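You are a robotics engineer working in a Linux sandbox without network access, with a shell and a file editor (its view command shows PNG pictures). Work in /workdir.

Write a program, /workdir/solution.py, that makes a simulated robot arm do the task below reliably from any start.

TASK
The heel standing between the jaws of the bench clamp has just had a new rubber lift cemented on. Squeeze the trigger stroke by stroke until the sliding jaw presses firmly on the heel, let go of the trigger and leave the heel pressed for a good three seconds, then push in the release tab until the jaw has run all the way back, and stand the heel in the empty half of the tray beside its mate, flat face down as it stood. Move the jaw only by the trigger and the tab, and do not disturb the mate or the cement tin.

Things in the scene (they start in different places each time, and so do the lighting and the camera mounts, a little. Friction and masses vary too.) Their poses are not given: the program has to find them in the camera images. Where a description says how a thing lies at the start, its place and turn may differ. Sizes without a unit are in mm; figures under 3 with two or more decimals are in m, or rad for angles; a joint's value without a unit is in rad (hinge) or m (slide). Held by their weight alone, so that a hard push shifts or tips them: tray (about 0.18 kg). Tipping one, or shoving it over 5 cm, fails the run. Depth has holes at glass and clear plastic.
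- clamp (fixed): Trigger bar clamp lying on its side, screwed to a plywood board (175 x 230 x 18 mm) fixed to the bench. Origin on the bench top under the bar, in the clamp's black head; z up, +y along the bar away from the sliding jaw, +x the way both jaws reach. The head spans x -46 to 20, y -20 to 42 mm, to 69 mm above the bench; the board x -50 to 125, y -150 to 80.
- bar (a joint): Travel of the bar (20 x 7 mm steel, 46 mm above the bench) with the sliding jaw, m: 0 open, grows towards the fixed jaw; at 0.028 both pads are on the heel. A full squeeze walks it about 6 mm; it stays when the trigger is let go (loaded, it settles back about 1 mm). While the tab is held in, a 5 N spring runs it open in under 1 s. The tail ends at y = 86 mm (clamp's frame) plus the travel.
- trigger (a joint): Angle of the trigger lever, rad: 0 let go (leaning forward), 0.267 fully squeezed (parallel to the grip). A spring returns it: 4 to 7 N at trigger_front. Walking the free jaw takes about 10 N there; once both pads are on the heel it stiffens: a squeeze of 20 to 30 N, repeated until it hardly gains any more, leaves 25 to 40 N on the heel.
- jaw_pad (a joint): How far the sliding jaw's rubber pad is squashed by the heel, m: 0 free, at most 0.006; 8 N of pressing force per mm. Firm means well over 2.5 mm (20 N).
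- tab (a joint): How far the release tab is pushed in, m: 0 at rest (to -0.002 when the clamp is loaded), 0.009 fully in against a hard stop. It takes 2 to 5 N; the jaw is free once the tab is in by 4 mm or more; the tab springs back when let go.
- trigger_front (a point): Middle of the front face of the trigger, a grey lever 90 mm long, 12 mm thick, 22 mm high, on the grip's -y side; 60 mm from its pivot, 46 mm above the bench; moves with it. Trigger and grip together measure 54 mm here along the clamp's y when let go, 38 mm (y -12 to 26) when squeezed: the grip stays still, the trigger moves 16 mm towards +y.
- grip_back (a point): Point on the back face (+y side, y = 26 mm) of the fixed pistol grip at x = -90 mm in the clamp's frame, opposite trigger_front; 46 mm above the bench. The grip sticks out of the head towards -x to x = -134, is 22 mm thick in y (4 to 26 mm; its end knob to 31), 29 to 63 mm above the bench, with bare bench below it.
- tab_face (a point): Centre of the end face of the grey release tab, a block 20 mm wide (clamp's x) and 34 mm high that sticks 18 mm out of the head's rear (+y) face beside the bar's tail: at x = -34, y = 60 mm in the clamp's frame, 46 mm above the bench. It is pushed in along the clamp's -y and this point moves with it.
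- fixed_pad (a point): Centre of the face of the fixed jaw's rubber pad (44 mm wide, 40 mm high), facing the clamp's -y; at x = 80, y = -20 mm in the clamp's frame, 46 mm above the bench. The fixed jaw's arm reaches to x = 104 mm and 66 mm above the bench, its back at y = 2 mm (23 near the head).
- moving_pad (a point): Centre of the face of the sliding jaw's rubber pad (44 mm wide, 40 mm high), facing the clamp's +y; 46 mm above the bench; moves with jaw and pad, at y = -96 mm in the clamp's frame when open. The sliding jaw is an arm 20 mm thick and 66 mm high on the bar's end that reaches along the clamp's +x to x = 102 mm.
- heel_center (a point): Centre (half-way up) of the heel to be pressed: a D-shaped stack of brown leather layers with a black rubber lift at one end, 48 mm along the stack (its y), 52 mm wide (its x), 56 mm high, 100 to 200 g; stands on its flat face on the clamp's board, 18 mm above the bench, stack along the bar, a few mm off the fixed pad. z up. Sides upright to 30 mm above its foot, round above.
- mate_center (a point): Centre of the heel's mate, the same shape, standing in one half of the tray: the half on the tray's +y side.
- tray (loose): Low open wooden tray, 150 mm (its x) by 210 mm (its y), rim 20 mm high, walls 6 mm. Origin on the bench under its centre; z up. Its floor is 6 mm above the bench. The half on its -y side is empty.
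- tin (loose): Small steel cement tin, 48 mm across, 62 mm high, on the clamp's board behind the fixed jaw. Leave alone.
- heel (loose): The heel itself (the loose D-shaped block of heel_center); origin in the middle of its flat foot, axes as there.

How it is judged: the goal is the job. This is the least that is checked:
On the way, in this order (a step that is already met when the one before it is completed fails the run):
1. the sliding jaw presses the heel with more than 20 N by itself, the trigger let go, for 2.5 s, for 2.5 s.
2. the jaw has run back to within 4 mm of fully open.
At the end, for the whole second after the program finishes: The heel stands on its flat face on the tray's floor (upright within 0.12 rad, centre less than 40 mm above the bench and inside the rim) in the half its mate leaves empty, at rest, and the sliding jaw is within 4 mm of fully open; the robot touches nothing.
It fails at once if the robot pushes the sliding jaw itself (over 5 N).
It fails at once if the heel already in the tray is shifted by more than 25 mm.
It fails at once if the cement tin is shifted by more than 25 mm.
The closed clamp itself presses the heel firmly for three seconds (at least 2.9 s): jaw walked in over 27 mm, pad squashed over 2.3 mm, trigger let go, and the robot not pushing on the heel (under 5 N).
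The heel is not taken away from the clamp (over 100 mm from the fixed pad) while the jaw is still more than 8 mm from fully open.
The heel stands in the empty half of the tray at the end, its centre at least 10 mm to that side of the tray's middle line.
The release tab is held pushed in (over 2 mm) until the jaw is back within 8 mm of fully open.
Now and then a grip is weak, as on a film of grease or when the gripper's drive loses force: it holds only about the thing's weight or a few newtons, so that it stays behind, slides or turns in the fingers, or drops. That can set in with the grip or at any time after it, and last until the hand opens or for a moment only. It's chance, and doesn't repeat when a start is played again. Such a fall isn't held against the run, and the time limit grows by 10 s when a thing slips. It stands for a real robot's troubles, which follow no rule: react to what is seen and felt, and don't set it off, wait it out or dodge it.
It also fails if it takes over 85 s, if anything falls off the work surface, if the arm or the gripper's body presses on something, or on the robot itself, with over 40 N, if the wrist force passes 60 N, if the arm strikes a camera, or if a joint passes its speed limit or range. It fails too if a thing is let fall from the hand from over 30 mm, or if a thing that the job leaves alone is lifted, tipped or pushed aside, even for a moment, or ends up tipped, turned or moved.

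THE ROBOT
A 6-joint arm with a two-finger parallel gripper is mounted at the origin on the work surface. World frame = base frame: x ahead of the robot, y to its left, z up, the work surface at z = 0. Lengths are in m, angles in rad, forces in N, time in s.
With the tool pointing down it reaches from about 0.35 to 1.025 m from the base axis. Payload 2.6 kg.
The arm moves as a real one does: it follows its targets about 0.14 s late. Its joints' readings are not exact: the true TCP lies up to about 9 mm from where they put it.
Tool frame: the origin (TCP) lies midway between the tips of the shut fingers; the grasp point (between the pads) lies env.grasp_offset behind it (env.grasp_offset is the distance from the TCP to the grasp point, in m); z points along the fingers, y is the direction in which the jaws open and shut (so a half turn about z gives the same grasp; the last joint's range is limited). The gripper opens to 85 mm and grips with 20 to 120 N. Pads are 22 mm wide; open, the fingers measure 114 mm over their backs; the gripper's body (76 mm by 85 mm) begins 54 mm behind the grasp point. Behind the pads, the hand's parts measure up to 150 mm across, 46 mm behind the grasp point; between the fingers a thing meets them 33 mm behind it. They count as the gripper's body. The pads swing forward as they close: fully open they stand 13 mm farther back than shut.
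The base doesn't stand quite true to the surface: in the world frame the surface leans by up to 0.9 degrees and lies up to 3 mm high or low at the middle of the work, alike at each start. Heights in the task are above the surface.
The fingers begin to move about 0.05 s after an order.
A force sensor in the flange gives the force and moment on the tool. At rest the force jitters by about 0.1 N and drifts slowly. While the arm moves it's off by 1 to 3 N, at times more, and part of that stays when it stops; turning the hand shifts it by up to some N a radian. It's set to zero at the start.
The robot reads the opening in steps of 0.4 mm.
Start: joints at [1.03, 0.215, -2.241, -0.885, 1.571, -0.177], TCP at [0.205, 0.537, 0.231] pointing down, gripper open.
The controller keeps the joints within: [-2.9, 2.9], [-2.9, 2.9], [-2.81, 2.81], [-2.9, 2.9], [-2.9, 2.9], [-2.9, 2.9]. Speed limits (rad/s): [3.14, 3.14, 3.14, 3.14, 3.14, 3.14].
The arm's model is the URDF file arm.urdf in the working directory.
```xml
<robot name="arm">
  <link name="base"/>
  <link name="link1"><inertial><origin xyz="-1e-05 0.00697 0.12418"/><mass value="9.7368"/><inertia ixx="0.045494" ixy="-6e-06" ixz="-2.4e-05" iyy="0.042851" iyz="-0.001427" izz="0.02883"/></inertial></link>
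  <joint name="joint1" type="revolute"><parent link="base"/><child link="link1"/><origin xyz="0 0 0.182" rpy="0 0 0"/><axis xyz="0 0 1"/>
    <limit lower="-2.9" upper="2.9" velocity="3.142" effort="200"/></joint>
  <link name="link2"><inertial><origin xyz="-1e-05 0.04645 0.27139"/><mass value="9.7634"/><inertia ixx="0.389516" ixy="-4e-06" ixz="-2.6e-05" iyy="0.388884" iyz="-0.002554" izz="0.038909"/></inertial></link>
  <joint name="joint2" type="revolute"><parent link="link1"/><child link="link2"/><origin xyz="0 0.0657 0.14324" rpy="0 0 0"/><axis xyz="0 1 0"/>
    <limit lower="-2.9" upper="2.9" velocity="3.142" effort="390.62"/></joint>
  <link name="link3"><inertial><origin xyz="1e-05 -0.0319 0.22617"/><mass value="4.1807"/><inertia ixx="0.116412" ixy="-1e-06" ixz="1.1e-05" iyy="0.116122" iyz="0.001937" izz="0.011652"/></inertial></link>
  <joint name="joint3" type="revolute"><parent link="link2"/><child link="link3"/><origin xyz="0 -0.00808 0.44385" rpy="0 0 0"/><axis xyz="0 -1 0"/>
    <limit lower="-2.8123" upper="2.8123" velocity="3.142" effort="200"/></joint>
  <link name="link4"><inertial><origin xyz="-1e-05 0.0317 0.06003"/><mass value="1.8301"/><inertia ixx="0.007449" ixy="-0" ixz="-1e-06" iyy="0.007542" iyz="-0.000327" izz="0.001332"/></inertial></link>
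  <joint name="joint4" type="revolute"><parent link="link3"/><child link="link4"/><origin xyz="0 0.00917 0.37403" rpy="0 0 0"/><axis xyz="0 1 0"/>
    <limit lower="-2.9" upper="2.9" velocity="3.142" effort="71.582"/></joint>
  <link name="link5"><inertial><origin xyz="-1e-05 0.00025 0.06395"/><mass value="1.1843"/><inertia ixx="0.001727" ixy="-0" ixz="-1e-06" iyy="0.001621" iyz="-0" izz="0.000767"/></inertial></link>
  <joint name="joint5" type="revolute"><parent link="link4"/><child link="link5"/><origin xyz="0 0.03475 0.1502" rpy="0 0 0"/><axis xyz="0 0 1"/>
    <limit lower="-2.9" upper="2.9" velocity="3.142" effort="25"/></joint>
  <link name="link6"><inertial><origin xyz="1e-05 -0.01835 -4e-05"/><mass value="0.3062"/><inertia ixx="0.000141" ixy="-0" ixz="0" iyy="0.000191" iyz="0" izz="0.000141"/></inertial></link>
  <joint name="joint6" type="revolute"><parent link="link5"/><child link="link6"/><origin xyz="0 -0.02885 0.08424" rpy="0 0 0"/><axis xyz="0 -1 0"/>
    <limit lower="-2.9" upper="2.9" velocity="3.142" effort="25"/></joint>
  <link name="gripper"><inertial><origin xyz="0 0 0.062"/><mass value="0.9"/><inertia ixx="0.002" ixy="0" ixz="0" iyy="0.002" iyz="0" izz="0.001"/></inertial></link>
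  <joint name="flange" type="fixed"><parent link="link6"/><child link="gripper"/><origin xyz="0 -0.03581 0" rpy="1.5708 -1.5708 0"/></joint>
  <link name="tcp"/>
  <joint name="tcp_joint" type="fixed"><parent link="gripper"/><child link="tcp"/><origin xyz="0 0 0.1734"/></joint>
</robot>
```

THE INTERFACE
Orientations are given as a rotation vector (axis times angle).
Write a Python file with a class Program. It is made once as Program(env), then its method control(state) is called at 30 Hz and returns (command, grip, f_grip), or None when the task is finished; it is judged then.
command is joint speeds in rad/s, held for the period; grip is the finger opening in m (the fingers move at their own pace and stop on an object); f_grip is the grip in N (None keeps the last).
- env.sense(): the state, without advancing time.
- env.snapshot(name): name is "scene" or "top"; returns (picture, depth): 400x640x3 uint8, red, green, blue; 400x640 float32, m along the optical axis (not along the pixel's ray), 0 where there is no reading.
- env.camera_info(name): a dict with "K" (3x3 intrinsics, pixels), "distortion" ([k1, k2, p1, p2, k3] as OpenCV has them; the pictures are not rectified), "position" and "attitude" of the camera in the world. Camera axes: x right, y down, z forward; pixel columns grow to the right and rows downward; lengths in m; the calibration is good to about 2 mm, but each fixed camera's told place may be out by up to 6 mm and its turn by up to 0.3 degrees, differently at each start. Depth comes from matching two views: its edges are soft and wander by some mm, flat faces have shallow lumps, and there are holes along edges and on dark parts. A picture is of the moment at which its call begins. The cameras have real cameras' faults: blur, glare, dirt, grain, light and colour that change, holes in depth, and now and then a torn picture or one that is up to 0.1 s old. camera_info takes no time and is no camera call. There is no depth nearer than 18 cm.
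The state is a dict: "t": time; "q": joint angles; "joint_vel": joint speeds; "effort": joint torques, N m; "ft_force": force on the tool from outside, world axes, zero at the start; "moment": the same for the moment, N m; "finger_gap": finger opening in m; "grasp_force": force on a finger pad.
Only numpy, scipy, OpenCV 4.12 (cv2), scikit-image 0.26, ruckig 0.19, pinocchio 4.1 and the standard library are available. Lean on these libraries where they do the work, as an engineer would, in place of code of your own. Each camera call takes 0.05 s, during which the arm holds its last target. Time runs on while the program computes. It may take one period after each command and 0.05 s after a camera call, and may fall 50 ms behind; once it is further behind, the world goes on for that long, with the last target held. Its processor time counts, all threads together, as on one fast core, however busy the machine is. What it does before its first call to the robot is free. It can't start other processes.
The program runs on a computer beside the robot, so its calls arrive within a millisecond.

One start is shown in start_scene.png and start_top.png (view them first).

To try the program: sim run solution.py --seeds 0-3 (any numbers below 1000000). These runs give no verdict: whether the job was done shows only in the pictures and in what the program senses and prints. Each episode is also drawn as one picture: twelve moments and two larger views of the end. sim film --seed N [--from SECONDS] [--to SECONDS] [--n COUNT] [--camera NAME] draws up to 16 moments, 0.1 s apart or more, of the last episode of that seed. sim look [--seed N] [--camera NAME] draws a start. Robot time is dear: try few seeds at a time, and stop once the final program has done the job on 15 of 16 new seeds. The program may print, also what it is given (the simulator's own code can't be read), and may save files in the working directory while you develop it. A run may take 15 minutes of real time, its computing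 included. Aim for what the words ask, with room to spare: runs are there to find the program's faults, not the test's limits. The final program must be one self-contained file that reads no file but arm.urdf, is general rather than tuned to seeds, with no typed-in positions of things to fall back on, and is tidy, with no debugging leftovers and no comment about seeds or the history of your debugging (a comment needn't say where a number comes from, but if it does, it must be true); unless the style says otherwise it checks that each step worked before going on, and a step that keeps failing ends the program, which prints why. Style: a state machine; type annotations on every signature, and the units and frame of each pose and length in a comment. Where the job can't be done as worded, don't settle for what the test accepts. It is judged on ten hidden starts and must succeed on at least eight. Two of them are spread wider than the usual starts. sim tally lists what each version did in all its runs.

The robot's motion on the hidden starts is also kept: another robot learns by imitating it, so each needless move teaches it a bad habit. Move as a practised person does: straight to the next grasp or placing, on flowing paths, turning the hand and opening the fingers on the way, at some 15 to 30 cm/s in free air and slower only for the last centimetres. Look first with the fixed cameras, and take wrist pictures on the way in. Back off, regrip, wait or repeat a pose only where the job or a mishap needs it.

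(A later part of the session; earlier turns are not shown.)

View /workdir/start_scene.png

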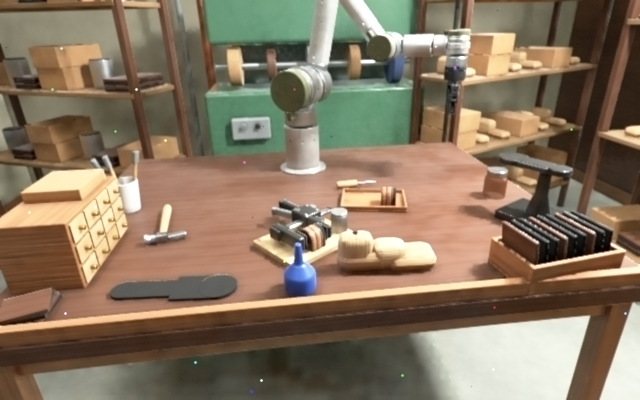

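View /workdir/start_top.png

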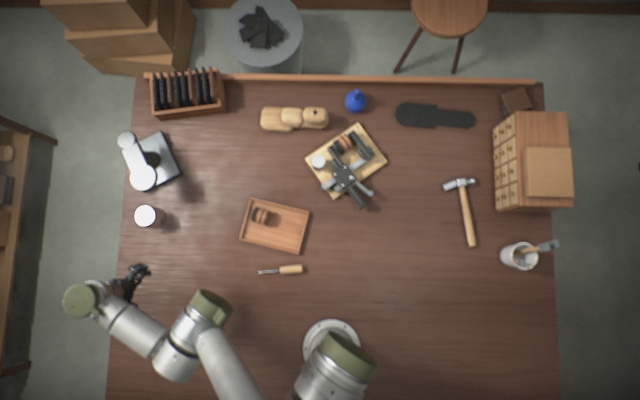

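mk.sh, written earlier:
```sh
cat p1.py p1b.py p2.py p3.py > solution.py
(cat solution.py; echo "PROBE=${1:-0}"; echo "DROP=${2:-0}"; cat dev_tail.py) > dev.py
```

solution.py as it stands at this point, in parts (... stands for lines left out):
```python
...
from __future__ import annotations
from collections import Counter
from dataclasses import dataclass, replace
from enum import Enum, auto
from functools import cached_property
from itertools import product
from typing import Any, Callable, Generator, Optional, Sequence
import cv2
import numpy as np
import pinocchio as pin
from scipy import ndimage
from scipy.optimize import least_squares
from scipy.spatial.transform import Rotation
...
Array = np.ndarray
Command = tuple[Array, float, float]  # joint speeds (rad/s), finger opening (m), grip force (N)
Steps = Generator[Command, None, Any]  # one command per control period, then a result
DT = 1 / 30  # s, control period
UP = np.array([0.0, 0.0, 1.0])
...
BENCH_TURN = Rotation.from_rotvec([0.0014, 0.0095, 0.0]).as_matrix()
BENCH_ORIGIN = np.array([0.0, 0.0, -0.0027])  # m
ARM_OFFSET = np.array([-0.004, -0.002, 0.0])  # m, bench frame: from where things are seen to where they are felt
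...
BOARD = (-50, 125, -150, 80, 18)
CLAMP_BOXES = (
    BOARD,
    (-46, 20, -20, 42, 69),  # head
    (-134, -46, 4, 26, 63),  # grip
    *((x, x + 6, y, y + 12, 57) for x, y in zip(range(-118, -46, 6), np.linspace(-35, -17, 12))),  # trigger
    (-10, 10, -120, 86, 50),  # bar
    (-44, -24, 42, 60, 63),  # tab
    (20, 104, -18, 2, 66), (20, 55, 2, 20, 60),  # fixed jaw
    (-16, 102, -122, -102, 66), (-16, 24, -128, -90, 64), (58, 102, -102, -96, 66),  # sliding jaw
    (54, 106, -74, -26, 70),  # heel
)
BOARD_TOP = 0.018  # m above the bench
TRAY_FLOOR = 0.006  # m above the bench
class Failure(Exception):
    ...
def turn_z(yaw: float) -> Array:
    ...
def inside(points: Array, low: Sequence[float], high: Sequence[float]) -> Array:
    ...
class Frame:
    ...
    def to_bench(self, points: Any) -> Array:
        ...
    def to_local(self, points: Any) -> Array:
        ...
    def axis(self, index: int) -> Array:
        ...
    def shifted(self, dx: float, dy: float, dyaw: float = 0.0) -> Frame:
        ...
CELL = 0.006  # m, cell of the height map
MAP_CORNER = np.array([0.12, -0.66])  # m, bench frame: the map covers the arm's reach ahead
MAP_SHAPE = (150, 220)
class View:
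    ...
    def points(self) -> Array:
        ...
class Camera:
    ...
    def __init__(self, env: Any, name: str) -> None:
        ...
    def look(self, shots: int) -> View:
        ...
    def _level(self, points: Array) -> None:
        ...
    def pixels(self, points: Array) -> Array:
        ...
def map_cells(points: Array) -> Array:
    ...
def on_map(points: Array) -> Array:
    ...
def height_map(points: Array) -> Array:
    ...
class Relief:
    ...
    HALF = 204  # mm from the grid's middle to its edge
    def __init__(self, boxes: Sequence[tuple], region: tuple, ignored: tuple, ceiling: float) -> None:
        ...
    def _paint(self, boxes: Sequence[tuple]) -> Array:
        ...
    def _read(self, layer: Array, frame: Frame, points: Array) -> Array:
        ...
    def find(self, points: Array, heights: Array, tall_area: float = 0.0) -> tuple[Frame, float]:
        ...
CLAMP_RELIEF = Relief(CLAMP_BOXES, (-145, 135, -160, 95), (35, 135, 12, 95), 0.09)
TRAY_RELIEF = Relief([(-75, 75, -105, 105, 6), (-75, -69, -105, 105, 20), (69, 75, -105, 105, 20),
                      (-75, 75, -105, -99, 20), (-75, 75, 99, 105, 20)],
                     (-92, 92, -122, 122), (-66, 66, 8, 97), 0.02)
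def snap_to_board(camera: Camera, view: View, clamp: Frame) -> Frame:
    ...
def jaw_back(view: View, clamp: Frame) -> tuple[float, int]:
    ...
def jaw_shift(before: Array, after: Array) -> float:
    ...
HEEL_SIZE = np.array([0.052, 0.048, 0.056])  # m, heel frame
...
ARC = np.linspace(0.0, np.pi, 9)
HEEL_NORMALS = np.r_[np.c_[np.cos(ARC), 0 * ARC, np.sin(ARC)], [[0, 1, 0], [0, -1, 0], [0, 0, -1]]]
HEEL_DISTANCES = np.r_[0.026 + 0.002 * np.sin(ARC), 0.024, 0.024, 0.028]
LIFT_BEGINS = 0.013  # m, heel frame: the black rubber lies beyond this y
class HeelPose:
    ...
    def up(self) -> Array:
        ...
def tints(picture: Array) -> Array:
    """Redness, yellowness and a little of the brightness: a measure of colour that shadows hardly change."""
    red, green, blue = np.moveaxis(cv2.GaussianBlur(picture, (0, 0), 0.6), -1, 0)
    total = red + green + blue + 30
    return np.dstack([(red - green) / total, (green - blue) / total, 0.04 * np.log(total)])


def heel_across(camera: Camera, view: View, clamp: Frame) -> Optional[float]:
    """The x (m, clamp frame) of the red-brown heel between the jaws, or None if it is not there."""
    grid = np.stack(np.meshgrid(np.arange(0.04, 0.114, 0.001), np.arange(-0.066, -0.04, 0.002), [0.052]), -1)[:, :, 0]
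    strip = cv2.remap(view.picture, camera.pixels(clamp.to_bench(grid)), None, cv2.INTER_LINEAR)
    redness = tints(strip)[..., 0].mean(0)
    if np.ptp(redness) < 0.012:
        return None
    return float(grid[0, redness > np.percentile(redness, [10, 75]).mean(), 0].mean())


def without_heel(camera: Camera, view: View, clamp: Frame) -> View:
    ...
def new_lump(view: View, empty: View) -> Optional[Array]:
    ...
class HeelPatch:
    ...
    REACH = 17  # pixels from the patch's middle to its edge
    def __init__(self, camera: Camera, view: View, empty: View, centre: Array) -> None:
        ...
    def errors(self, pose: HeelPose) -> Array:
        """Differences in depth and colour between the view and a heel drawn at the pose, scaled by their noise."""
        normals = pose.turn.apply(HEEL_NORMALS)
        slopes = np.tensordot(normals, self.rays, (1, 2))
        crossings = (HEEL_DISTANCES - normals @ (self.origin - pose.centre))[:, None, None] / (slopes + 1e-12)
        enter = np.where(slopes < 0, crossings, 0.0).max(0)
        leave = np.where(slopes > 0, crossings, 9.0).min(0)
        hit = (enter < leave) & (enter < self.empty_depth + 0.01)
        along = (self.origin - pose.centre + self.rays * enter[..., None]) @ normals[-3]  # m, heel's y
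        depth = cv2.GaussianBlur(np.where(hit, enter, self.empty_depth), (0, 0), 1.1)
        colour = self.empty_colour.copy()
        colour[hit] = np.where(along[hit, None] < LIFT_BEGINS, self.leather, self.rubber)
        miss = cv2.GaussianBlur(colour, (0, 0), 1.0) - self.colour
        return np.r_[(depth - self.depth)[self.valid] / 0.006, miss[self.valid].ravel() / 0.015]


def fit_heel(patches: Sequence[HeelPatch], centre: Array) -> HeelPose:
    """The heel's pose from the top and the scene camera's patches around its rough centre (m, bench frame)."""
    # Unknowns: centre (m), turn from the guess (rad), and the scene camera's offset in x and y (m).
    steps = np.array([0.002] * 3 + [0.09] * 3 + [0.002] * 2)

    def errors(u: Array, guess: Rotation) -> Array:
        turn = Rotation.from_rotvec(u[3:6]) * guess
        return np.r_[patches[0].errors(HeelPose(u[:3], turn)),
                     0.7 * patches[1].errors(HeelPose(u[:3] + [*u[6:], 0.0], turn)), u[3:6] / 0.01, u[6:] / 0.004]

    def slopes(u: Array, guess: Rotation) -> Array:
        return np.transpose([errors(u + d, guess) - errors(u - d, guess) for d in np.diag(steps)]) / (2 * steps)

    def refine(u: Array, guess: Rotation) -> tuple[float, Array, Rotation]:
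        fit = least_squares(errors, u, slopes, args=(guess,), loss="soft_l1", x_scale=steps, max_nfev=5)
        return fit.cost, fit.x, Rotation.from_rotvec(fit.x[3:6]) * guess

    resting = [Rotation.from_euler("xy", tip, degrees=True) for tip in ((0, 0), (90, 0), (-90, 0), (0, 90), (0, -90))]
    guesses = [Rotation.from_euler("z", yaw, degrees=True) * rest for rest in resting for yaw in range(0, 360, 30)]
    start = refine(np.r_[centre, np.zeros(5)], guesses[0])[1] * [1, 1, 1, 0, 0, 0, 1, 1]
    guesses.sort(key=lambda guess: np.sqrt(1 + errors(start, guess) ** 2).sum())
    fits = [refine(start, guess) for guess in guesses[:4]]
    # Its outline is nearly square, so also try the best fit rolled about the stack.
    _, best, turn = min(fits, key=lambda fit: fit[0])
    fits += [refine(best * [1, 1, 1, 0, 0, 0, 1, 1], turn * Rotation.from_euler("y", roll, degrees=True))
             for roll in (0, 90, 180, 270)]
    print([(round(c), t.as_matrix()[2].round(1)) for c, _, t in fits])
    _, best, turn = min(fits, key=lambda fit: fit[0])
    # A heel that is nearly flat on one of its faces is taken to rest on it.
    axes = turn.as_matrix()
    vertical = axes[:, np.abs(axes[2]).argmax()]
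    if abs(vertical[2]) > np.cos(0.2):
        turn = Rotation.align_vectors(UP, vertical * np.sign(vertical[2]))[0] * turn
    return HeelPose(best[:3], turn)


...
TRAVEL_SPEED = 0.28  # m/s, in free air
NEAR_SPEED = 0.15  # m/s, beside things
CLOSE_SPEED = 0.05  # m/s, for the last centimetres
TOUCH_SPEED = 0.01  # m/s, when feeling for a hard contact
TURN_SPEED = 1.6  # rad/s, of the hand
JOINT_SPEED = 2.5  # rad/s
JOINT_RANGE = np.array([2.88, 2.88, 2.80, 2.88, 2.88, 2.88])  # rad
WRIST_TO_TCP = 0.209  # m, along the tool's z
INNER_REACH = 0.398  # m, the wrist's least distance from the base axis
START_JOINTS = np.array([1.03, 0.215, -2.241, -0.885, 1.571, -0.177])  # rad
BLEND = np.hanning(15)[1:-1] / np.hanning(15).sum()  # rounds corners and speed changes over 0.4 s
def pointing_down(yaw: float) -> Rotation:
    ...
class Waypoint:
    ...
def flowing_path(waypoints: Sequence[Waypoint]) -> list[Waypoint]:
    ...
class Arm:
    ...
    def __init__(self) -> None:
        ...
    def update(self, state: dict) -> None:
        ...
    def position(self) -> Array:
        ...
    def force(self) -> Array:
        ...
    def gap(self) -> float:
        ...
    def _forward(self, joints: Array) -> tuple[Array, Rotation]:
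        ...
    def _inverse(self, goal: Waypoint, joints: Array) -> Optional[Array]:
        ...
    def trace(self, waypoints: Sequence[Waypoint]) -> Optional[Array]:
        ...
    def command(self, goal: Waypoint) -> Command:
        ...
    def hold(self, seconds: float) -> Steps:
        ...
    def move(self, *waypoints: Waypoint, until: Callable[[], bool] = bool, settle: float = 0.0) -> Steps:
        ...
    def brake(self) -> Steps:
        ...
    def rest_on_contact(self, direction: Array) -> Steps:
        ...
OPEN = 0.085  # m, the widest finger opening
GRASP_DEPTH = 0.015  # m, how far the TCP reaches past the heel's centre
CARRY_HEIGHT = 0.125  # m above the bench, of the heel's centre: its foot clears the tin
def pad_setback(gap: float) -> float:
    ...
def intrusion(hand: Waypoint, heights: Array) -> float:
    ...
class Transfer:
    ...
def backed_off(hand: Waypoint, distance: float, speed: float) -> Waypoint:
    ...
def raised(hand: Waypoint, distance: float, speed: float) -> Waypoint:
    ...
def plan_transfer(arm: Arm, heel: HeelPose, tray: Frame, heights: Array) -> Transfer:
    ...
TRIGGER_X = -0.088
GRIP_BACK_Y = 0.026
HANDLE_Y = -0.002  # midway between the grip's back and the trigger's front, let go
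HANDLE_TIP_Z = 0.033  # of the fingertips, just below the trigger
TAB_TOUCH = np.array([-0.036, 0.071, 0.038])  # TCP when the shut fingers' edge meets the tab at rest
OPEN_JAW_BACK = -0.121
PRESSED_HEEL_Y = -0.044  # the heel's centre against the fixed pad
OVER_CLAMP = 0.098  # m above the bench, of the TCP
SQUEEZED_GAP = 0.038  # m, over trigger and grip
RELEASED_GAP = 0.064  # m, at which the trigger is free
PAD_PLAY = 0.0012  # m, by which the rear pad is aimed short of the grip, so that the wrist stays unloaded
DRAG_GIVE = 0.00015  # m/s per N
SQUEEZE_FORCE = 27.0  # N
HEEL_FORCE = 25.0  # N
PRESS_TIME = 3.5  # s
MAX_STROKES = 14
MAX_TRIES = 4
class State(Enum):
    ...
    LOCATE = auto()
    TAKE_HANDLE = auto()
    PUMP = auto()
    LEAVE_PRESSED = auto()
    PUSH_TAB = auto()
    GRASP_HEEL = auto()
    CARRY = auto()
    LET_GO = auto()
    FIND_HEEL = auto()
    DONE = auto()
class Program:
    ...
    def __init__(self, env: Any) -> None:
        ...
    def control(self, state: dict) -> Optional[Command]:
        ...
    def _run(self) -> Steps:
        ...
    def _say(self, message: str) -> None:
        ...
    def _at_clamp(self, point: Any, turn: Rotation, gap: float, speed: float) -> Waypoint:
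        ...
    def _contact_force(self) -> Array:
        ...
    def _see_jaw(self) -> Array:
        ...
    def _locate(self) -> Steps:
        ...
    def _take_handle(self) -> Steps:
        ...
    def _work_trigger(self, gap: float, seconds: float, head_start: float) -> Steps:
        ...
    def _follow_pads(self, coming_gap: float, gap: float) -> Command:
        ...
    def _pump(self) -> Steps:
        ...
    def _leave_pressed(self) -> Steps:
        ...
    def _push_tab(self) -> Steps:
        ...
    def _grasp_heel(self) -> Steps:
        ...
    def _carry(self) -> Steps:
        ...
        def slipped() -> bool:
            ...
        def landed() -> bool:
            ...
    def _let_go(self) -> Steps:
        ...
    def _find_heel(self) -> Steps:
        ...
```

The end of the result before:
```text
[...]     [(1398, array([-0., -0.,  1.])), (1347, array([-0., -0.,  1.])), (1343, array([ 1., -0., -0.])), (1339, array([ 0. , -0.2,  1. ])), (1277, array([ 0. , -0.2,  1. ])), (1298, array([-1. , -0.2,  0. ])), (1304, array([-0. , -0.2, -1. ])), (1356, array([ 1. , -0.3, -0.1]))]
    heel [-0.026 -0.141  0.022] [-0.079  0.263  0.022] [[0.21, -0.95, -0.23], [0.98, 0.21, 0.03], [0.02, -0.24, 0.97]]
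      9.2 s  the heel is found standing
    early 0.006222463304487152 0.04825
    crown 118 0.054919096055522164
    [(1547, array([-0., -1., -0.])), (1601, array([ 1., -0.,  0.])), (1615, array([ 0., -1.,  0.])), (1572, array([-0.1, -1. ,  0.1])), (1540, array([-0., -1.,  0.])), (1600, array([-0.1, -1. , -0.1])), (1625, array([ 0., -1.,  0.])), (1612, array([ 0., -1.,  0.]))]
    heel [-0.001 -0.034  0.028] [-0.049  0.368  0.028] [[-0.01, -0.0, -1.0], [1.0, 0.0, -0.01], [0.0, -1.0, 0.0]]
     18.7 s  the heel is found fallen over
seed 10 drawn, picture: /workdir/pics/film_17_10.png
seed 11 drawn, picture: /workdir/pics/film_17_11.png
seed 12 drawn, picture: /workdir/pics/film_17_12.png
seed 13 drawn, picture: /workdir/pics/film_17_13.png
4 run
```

```bash
cd /workdir; ls -lt data | head -8; for f in $(ls -t data/shots_* | head -2); do k=${f#data/shots_}; python3 t2.py ${k%.pkl} >/dev/null; done; python3 -c "
import cv2,glob,numpy as np
cv2.imwrite('pics/a.png',np.vstack([cv2.imread(f) for f in sorted(glob.glob('pics/h_*'))]));print(sorted(glob.glob('pics/h_*')))
cv2.imwrite('pics/b.png',np.vstack([cv2.imread('pics/film_17_%d.png'%i)[675:] for i in range(10,14)]))"
```

View /workdir/pics/a.png

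View /workdir/pics/b.png

```text
total 434128
-rw-r--r-- 1 agent agent 67108864 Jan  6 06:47 shots_350029.pkl
-rw-r--r-- 1 agent agent   132414 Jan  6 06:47 log_350029.pkl
-rw-r--r-- 1 agent agent 64516431 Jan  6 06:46 shots_332650.pkl
-rw-r--r-- 1 agent agent   106638 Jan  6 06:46 log_332650.pkl
-rw-r--r-- 1 agent agent 44803331 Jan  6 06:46 shots_320188.pkl
-rw-r--r-- 1 agent agent    74634 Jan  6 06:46 log_320188.pkl
-rw-r--r-- 1 agent agent 46595431 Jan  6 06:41 shots_313127.pkl
['pics/h_313127.png', 'pics/h_332650.png']
Traceback (most recent call last):
  File "/workdir/t2.py", line 3, in <module>
    info,shots=pickle.load(open('data/shots_%s.pkl'%sys.argv[1],'rb'))
               ~~~~~~~~~~~^^^^^^^^^^^^^^^^^^^^^^^^^^^^^^^^^^^^^^^^^^^^
_pickle.UnpicklingError: pickle data was truncated
```

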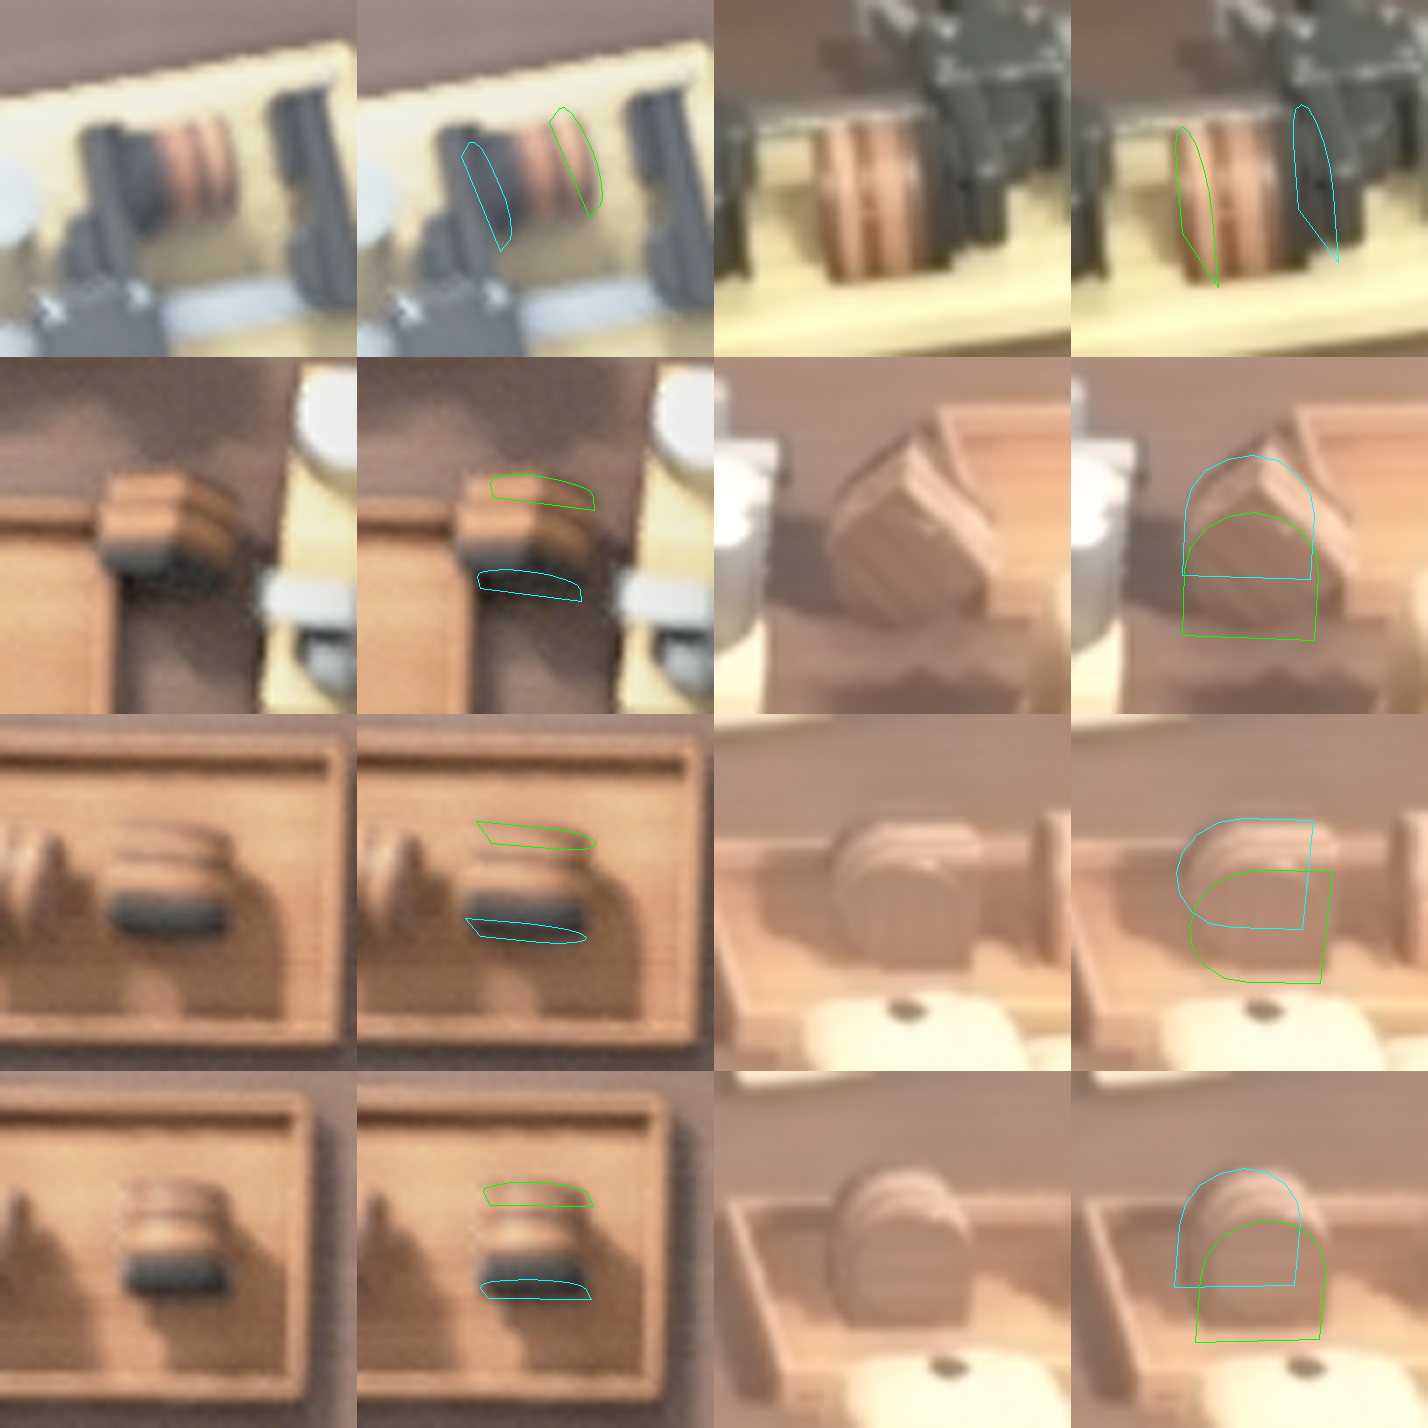

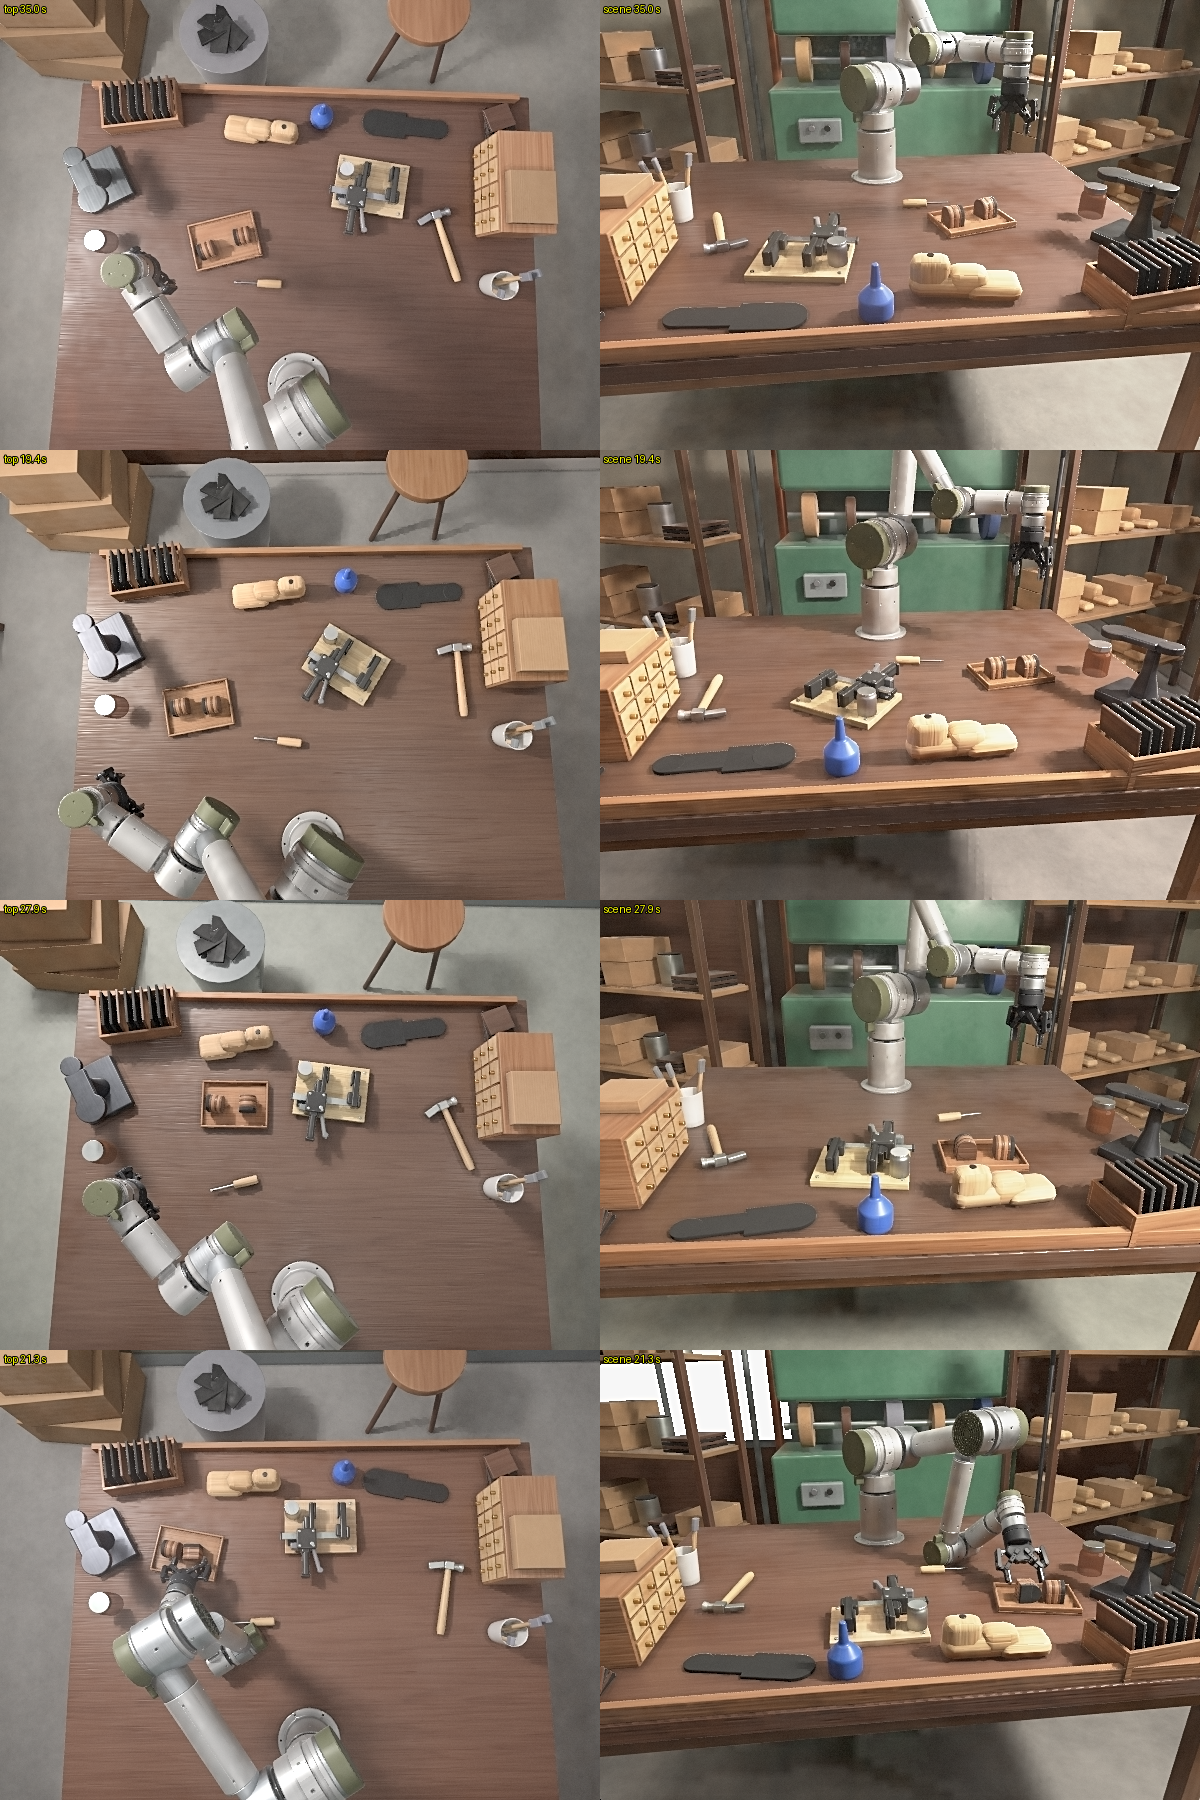

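```bash
cd /workdir; rm data/shots_350029.pkl; python3 - <<'E'
s=open('p1b.py').read()
s=s.replace("np.arange(0.04, 0.114, 0.001), np.arange(-0.066, -0.04, 0.002), [0.052]","np.arange(0.04, 0.12, 0.001), np.arange(-0.07, -0.044, 0.002), [0.034]")
s=s.replace("for roll in (0, 90, 180, 270)","for roll in (0, 45, -45, 90, -90, 135, -135)")
open('p1b.py','w').write(s)
E
sh mk.sh; cat > t3.py <<'E'
import sys,pickle,os
os.environ['OMP_NUM_THREADS']='1';os.environ['OPENBLAS_NUM_THREADS']='1'
from itertools import groupby
import numpy as np, types
from multiprocessing import Pool
src=open('solution.py').read().replace("    print([(round(c)","    global LAST; LAST=([(round(c)")
def run(rep):
    s=src
    for a,b in rep: assert a in s,a; s=s.replace(a,b)
    m=types.ModuleType('m'); sys.modules['m']=m; exec(s,m.__dict__); out=[str([b for a,b in rep])]
    for key in sys.argv[1:]:
        info,shots=pickle.load(open('data/shots_%s.pkl'%key,'rb'))
        groups=[(n,[r for _,r in g]) for n,g in groupby(shots,key=lambda s:s[0])]
        class Env:
            def camera_info(s,n): return info[n]
            def snapshot(s,n): return s.q.pop(0)
        e=Env(); cams=[m.Camera(e,'top'),m.Camera(e,'scene')]
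        def look(i,n):
            o=[]
            for k in(0,1): e.q=list(groups[i+k][1]); o.append(cams[k].look(n))
            return o
        v=look(0,3); f,_=m.CLAMP_RELIEF.find(v[0].points,m.height_map(v[0].points)); C=m.snap_to_board(cams[0],v[0],f)
        E=[m.without_heel(c,w,C) for c,w in zip(cams,v)]
        for i,(n,g) in enumerate(groups):
            if n=='top' and len(g)==4:
                w=look(i,4); c=m.new_lump(w[0],E[0]); h=m.fit_heel([m.HeelPatch(*s,c) for s in zip(cams,w,E)],c)
                L=sorted(m.LAST,key=lambda x:x[0]); alt=[x for x in L if x[1]@L[0][1]<.85]
                out.append(f"  {key} {(C.to_local(h.centre)*1000).round()} up{L[0][1]} y{(h.turn.as_matrix()[:,1]@m.turn_z(C.yaw)).round(2)} {L[0][0]} +{alt[0][0]-L[0][0] if alt else ''}")
    return '\n'.join(out)
sg=lambda x:("self.empty_depth), (0, 0), 1.1)","self.empty_depth), (0, 0), %s)"%x)
lum=lambda x:("0.04 * np.log","%s * np.log"%x)
cw=lambda x:("ravel() / 0.015","ravel() / %s"%x)
nf=("max_nfev=5","max_nfev=9")
with Pool(4) as p: print('\n'.join(p.map(run,[[],[sg(1.8)],[sg(2.5)],[sg(1.8),lum(.01)],[sg(1.8),lum(.01),cw(.04)],[sg(1.8),lum(.01),cw(.008)],[sg(1.8),lum(.01),nf],[sg(1.8),cw(1)]])))
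E
python3 t3.py 313127 320188 332650
```

```text
[]
  313127 [ 70. -45.  44.] up[0. 0. 1.] y[-0.19  0.98 -0.  ] 749 +63
  320188 [-209.  154.   23.] up[ 0.2  1.  -0. ] y[0. 0. 1.] 907 +
  320188 [-298.  257.   32.] up[0. 0. 1.] y[-0.85 -0.53 -0.  ] 1005 +37
  332650 [ 28. 131.  22.] up[ 0.8 -0.  -0.7] y[-1.    0.05 -0.04] 565 +24
  332650 [-43. 240.  28.] up[ 1.  -0.1  0. ] y[-1.   -0.04  0.  ] 693 +40
  332650 [-41. 222.  30.] up[-0. -0.  1.] y[-0.99 -0.12  0.  ] 690 +53
['self.empty_depth), (0, 0), 1.8)']
  313127 [ 70. -45.  45.] up[0. 0. 1.] y[-0.17  0.99 -0.  ] 721 +74
  320188 [-210.  153.   25.] up[ 0.1  1.  -0. ] y[-0.  0.  1.] 895 +
  320188 [-298.  256.   34.] up[0. 0. 1.] y[-0.86 -0.51 -0.  ] 977 +33
  332650 [ 28. 131.  23.] up[ 0.8 -0.  -0.6] y[-1.    0.06 -0.05] 561 +25
  332650 [-43. 239.  30.] up[ 1.  -0.1  0. ] y[-1.   -0.02  0.  ] 695 +32
  332650 [-41. 223.  32.] up[-0.  -0.1  1. ] y[-0.99 -0.11  0.  ] 681 +60
['self.empty_depth), (0, 0), 2.5)']
  313127 [ 70. -44.  46.] up[0. 0. 1.] y[-0.18  0.98  0.  ] 807 +59
  320188 [-210.  152.   26.] up[ 0.2  1.  -0. ] y[-0.19 -0.08  0.98] 954 +
  320188 [-297.  256.   35.] up[ 0.1 -0.   1. ] y[-0.87 -0.49 -0.  ] 1016 +44
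  332650 [ 29. 131.  25.] up[ 0.7 -0.1 -0.7] y[-0.99  0.08 -0.07] 642 +25
  332650 [-43. 239.  31.] up[ 1.  -0.1  0. ] y[-1. -0. -0.] 787 +16
  332650 [-41. 222.  33.] up[-0.  -0.1  1. ] y[-0.99 -0.1  -0.  ] 738 +63
['self.empty_depth), (0, 0), 1.8)', '0.01 * np.log']
  313127 [ 70. -45.  45.] up[0. 0. 1.] y[-0.17  0.99 -0.  ] 664 +75
  320188 [-210.  153.   25.] up[ 0.2  1.  -0. ] y[ 0. -0.  1.] 826 +
  320188 [-298.  256.   33.] up[ 0. -0.  1.] y[-0.86 -0.51  0.  ] 931 +21
  332650 [ 29. 131.  23.] up[ 0.7 -0.1 -0.7] y[-0.99  0.14 -0.07] 442 +22
  332650 [-42. 240.  30.] up[ 1.  -0.1 -0. ] y[-1.   -0.03 -0.  ] 568 +47
  332650 [-41. 223.  32.] up[-0.  -0.1  1. ] y[-0.99 -0.11  0.  ] 560 +62
['self.empty_depth), (0, 0), 1.8)', '0.01 * np.log', 'ravel() / 0.04']
  313127 [ 70. -45.  45.] up[0. 0. 1.] y[-0.2   0.98 -0.  ] 352 +63
  320188 [-211.  152.   24.] up[0. 1. 0.] y[ 0. -0.  1.] 281 +
  320188 [-298.  257.   34.] up[-0. -0.  1.] y[-0.85 -0.52  0.  ] 373 +42
  332650 [ 28. 131.  23.] up[ 0.7 -0.  -0.7] y[-1.    0.03 -0.01] 277 +17
  332650 [-44. 240.  29.] up[ 1. -0.  0.] y[-1.   -0.04  0.  ] 281 +30
  332650 [-42. 222.  31.] up[-0. -0.  1.] y[-0.99 -0.12  0.  ] 286 +45
['self.empty_depth), (0, 0), 1.8)', '0.01 * np.log', 'ravel() / 0.008']
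  313127 [ 70. -44.  45.] up[0. 0. 1.] y[-0.15  0.99  0.  ] 1307 +75
  320188 [-210.  153.   25.] up[ 0.2  1.  -0.1] y[-0.17 -0.13  0.98] 1855 +
  320188 [-298.  257.   32.] up[0.1 0.1 1. ] y[-1.   -0.07 -0.  ] 1916 +17
  332650 [ 29. 131.  23.] up[ 0.7 -0.1 -0.7] y[-0.99  0.11 -0.08] 822 +35
  332650 [-42. 240.  30.] up[ 1.  -0.1 -0. ] y[-1.   -0.01  0.  ] 1159 +30
  332650 [-40. 222.  32.] up[ 0.  -0.1  1. ] y[-0.99 -0.11  0.  ] 1140 +99
['self.empty_depth), (0, 0), 1.8)', '0.01 * np.log', 'max_nfev=9']
  313127 [ 70. -45.  46.] up[0. 0. 1.] y[-0.17  0.99 -0.  ] 667 +70
  320188 [-209.  153.   24.] up[ 0.2  1.  -0. ] y[0. 0. 1.] 823 +
  320188 [-298.  256.   33.] up[ 0. -0.  1.] y[-0.86 -0.52 -0.  ] 930 +22
  332650 [ 28. 131.  23.] up[ 0.7 -0.1 -0.7] y[-0.99  0.14 -0.06] 442 +20
  332650 [-42. 240.  30.] up[ 1.  -0.1 -0. ] y[-1.   -0.01  0.  ] 571 +34
  332650 [-40. 223.  32.] up[ 0.  -0.1  1. ] y[-0.99 -0.11  0.  ] 563 +56
['self.empty_depth), (0, 0), 1.8)', 'ravel() / 1']
  313127 [ 70. -46.  45.] up[0. 0. 1.] y[-0.18  0.98  0.  ] 285 +64
  320188 [-212.  155.   26.] up[-0. -0.  1.] y[-0.49  0.87  0.  ] 179 +12
  320188 [-296.  256.   34.] up[-0.  0.  1.] y[-0.58  0.82 -0.  ] 211 +31
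  332650 [ 27. 131.  23.] up[ 0.7  0.  -0.7] y[-1.   -0.03  0.  ] 241 +7
  332650 [-44. 239.  29.] up[-1.  0.  0.] y[1.   0.05 0.  ] 208 +8
  332650 [-42. 222.  31.] up[-0.  0.  1.] y[-0.99 -0.13  0.  ] 214 +42
```

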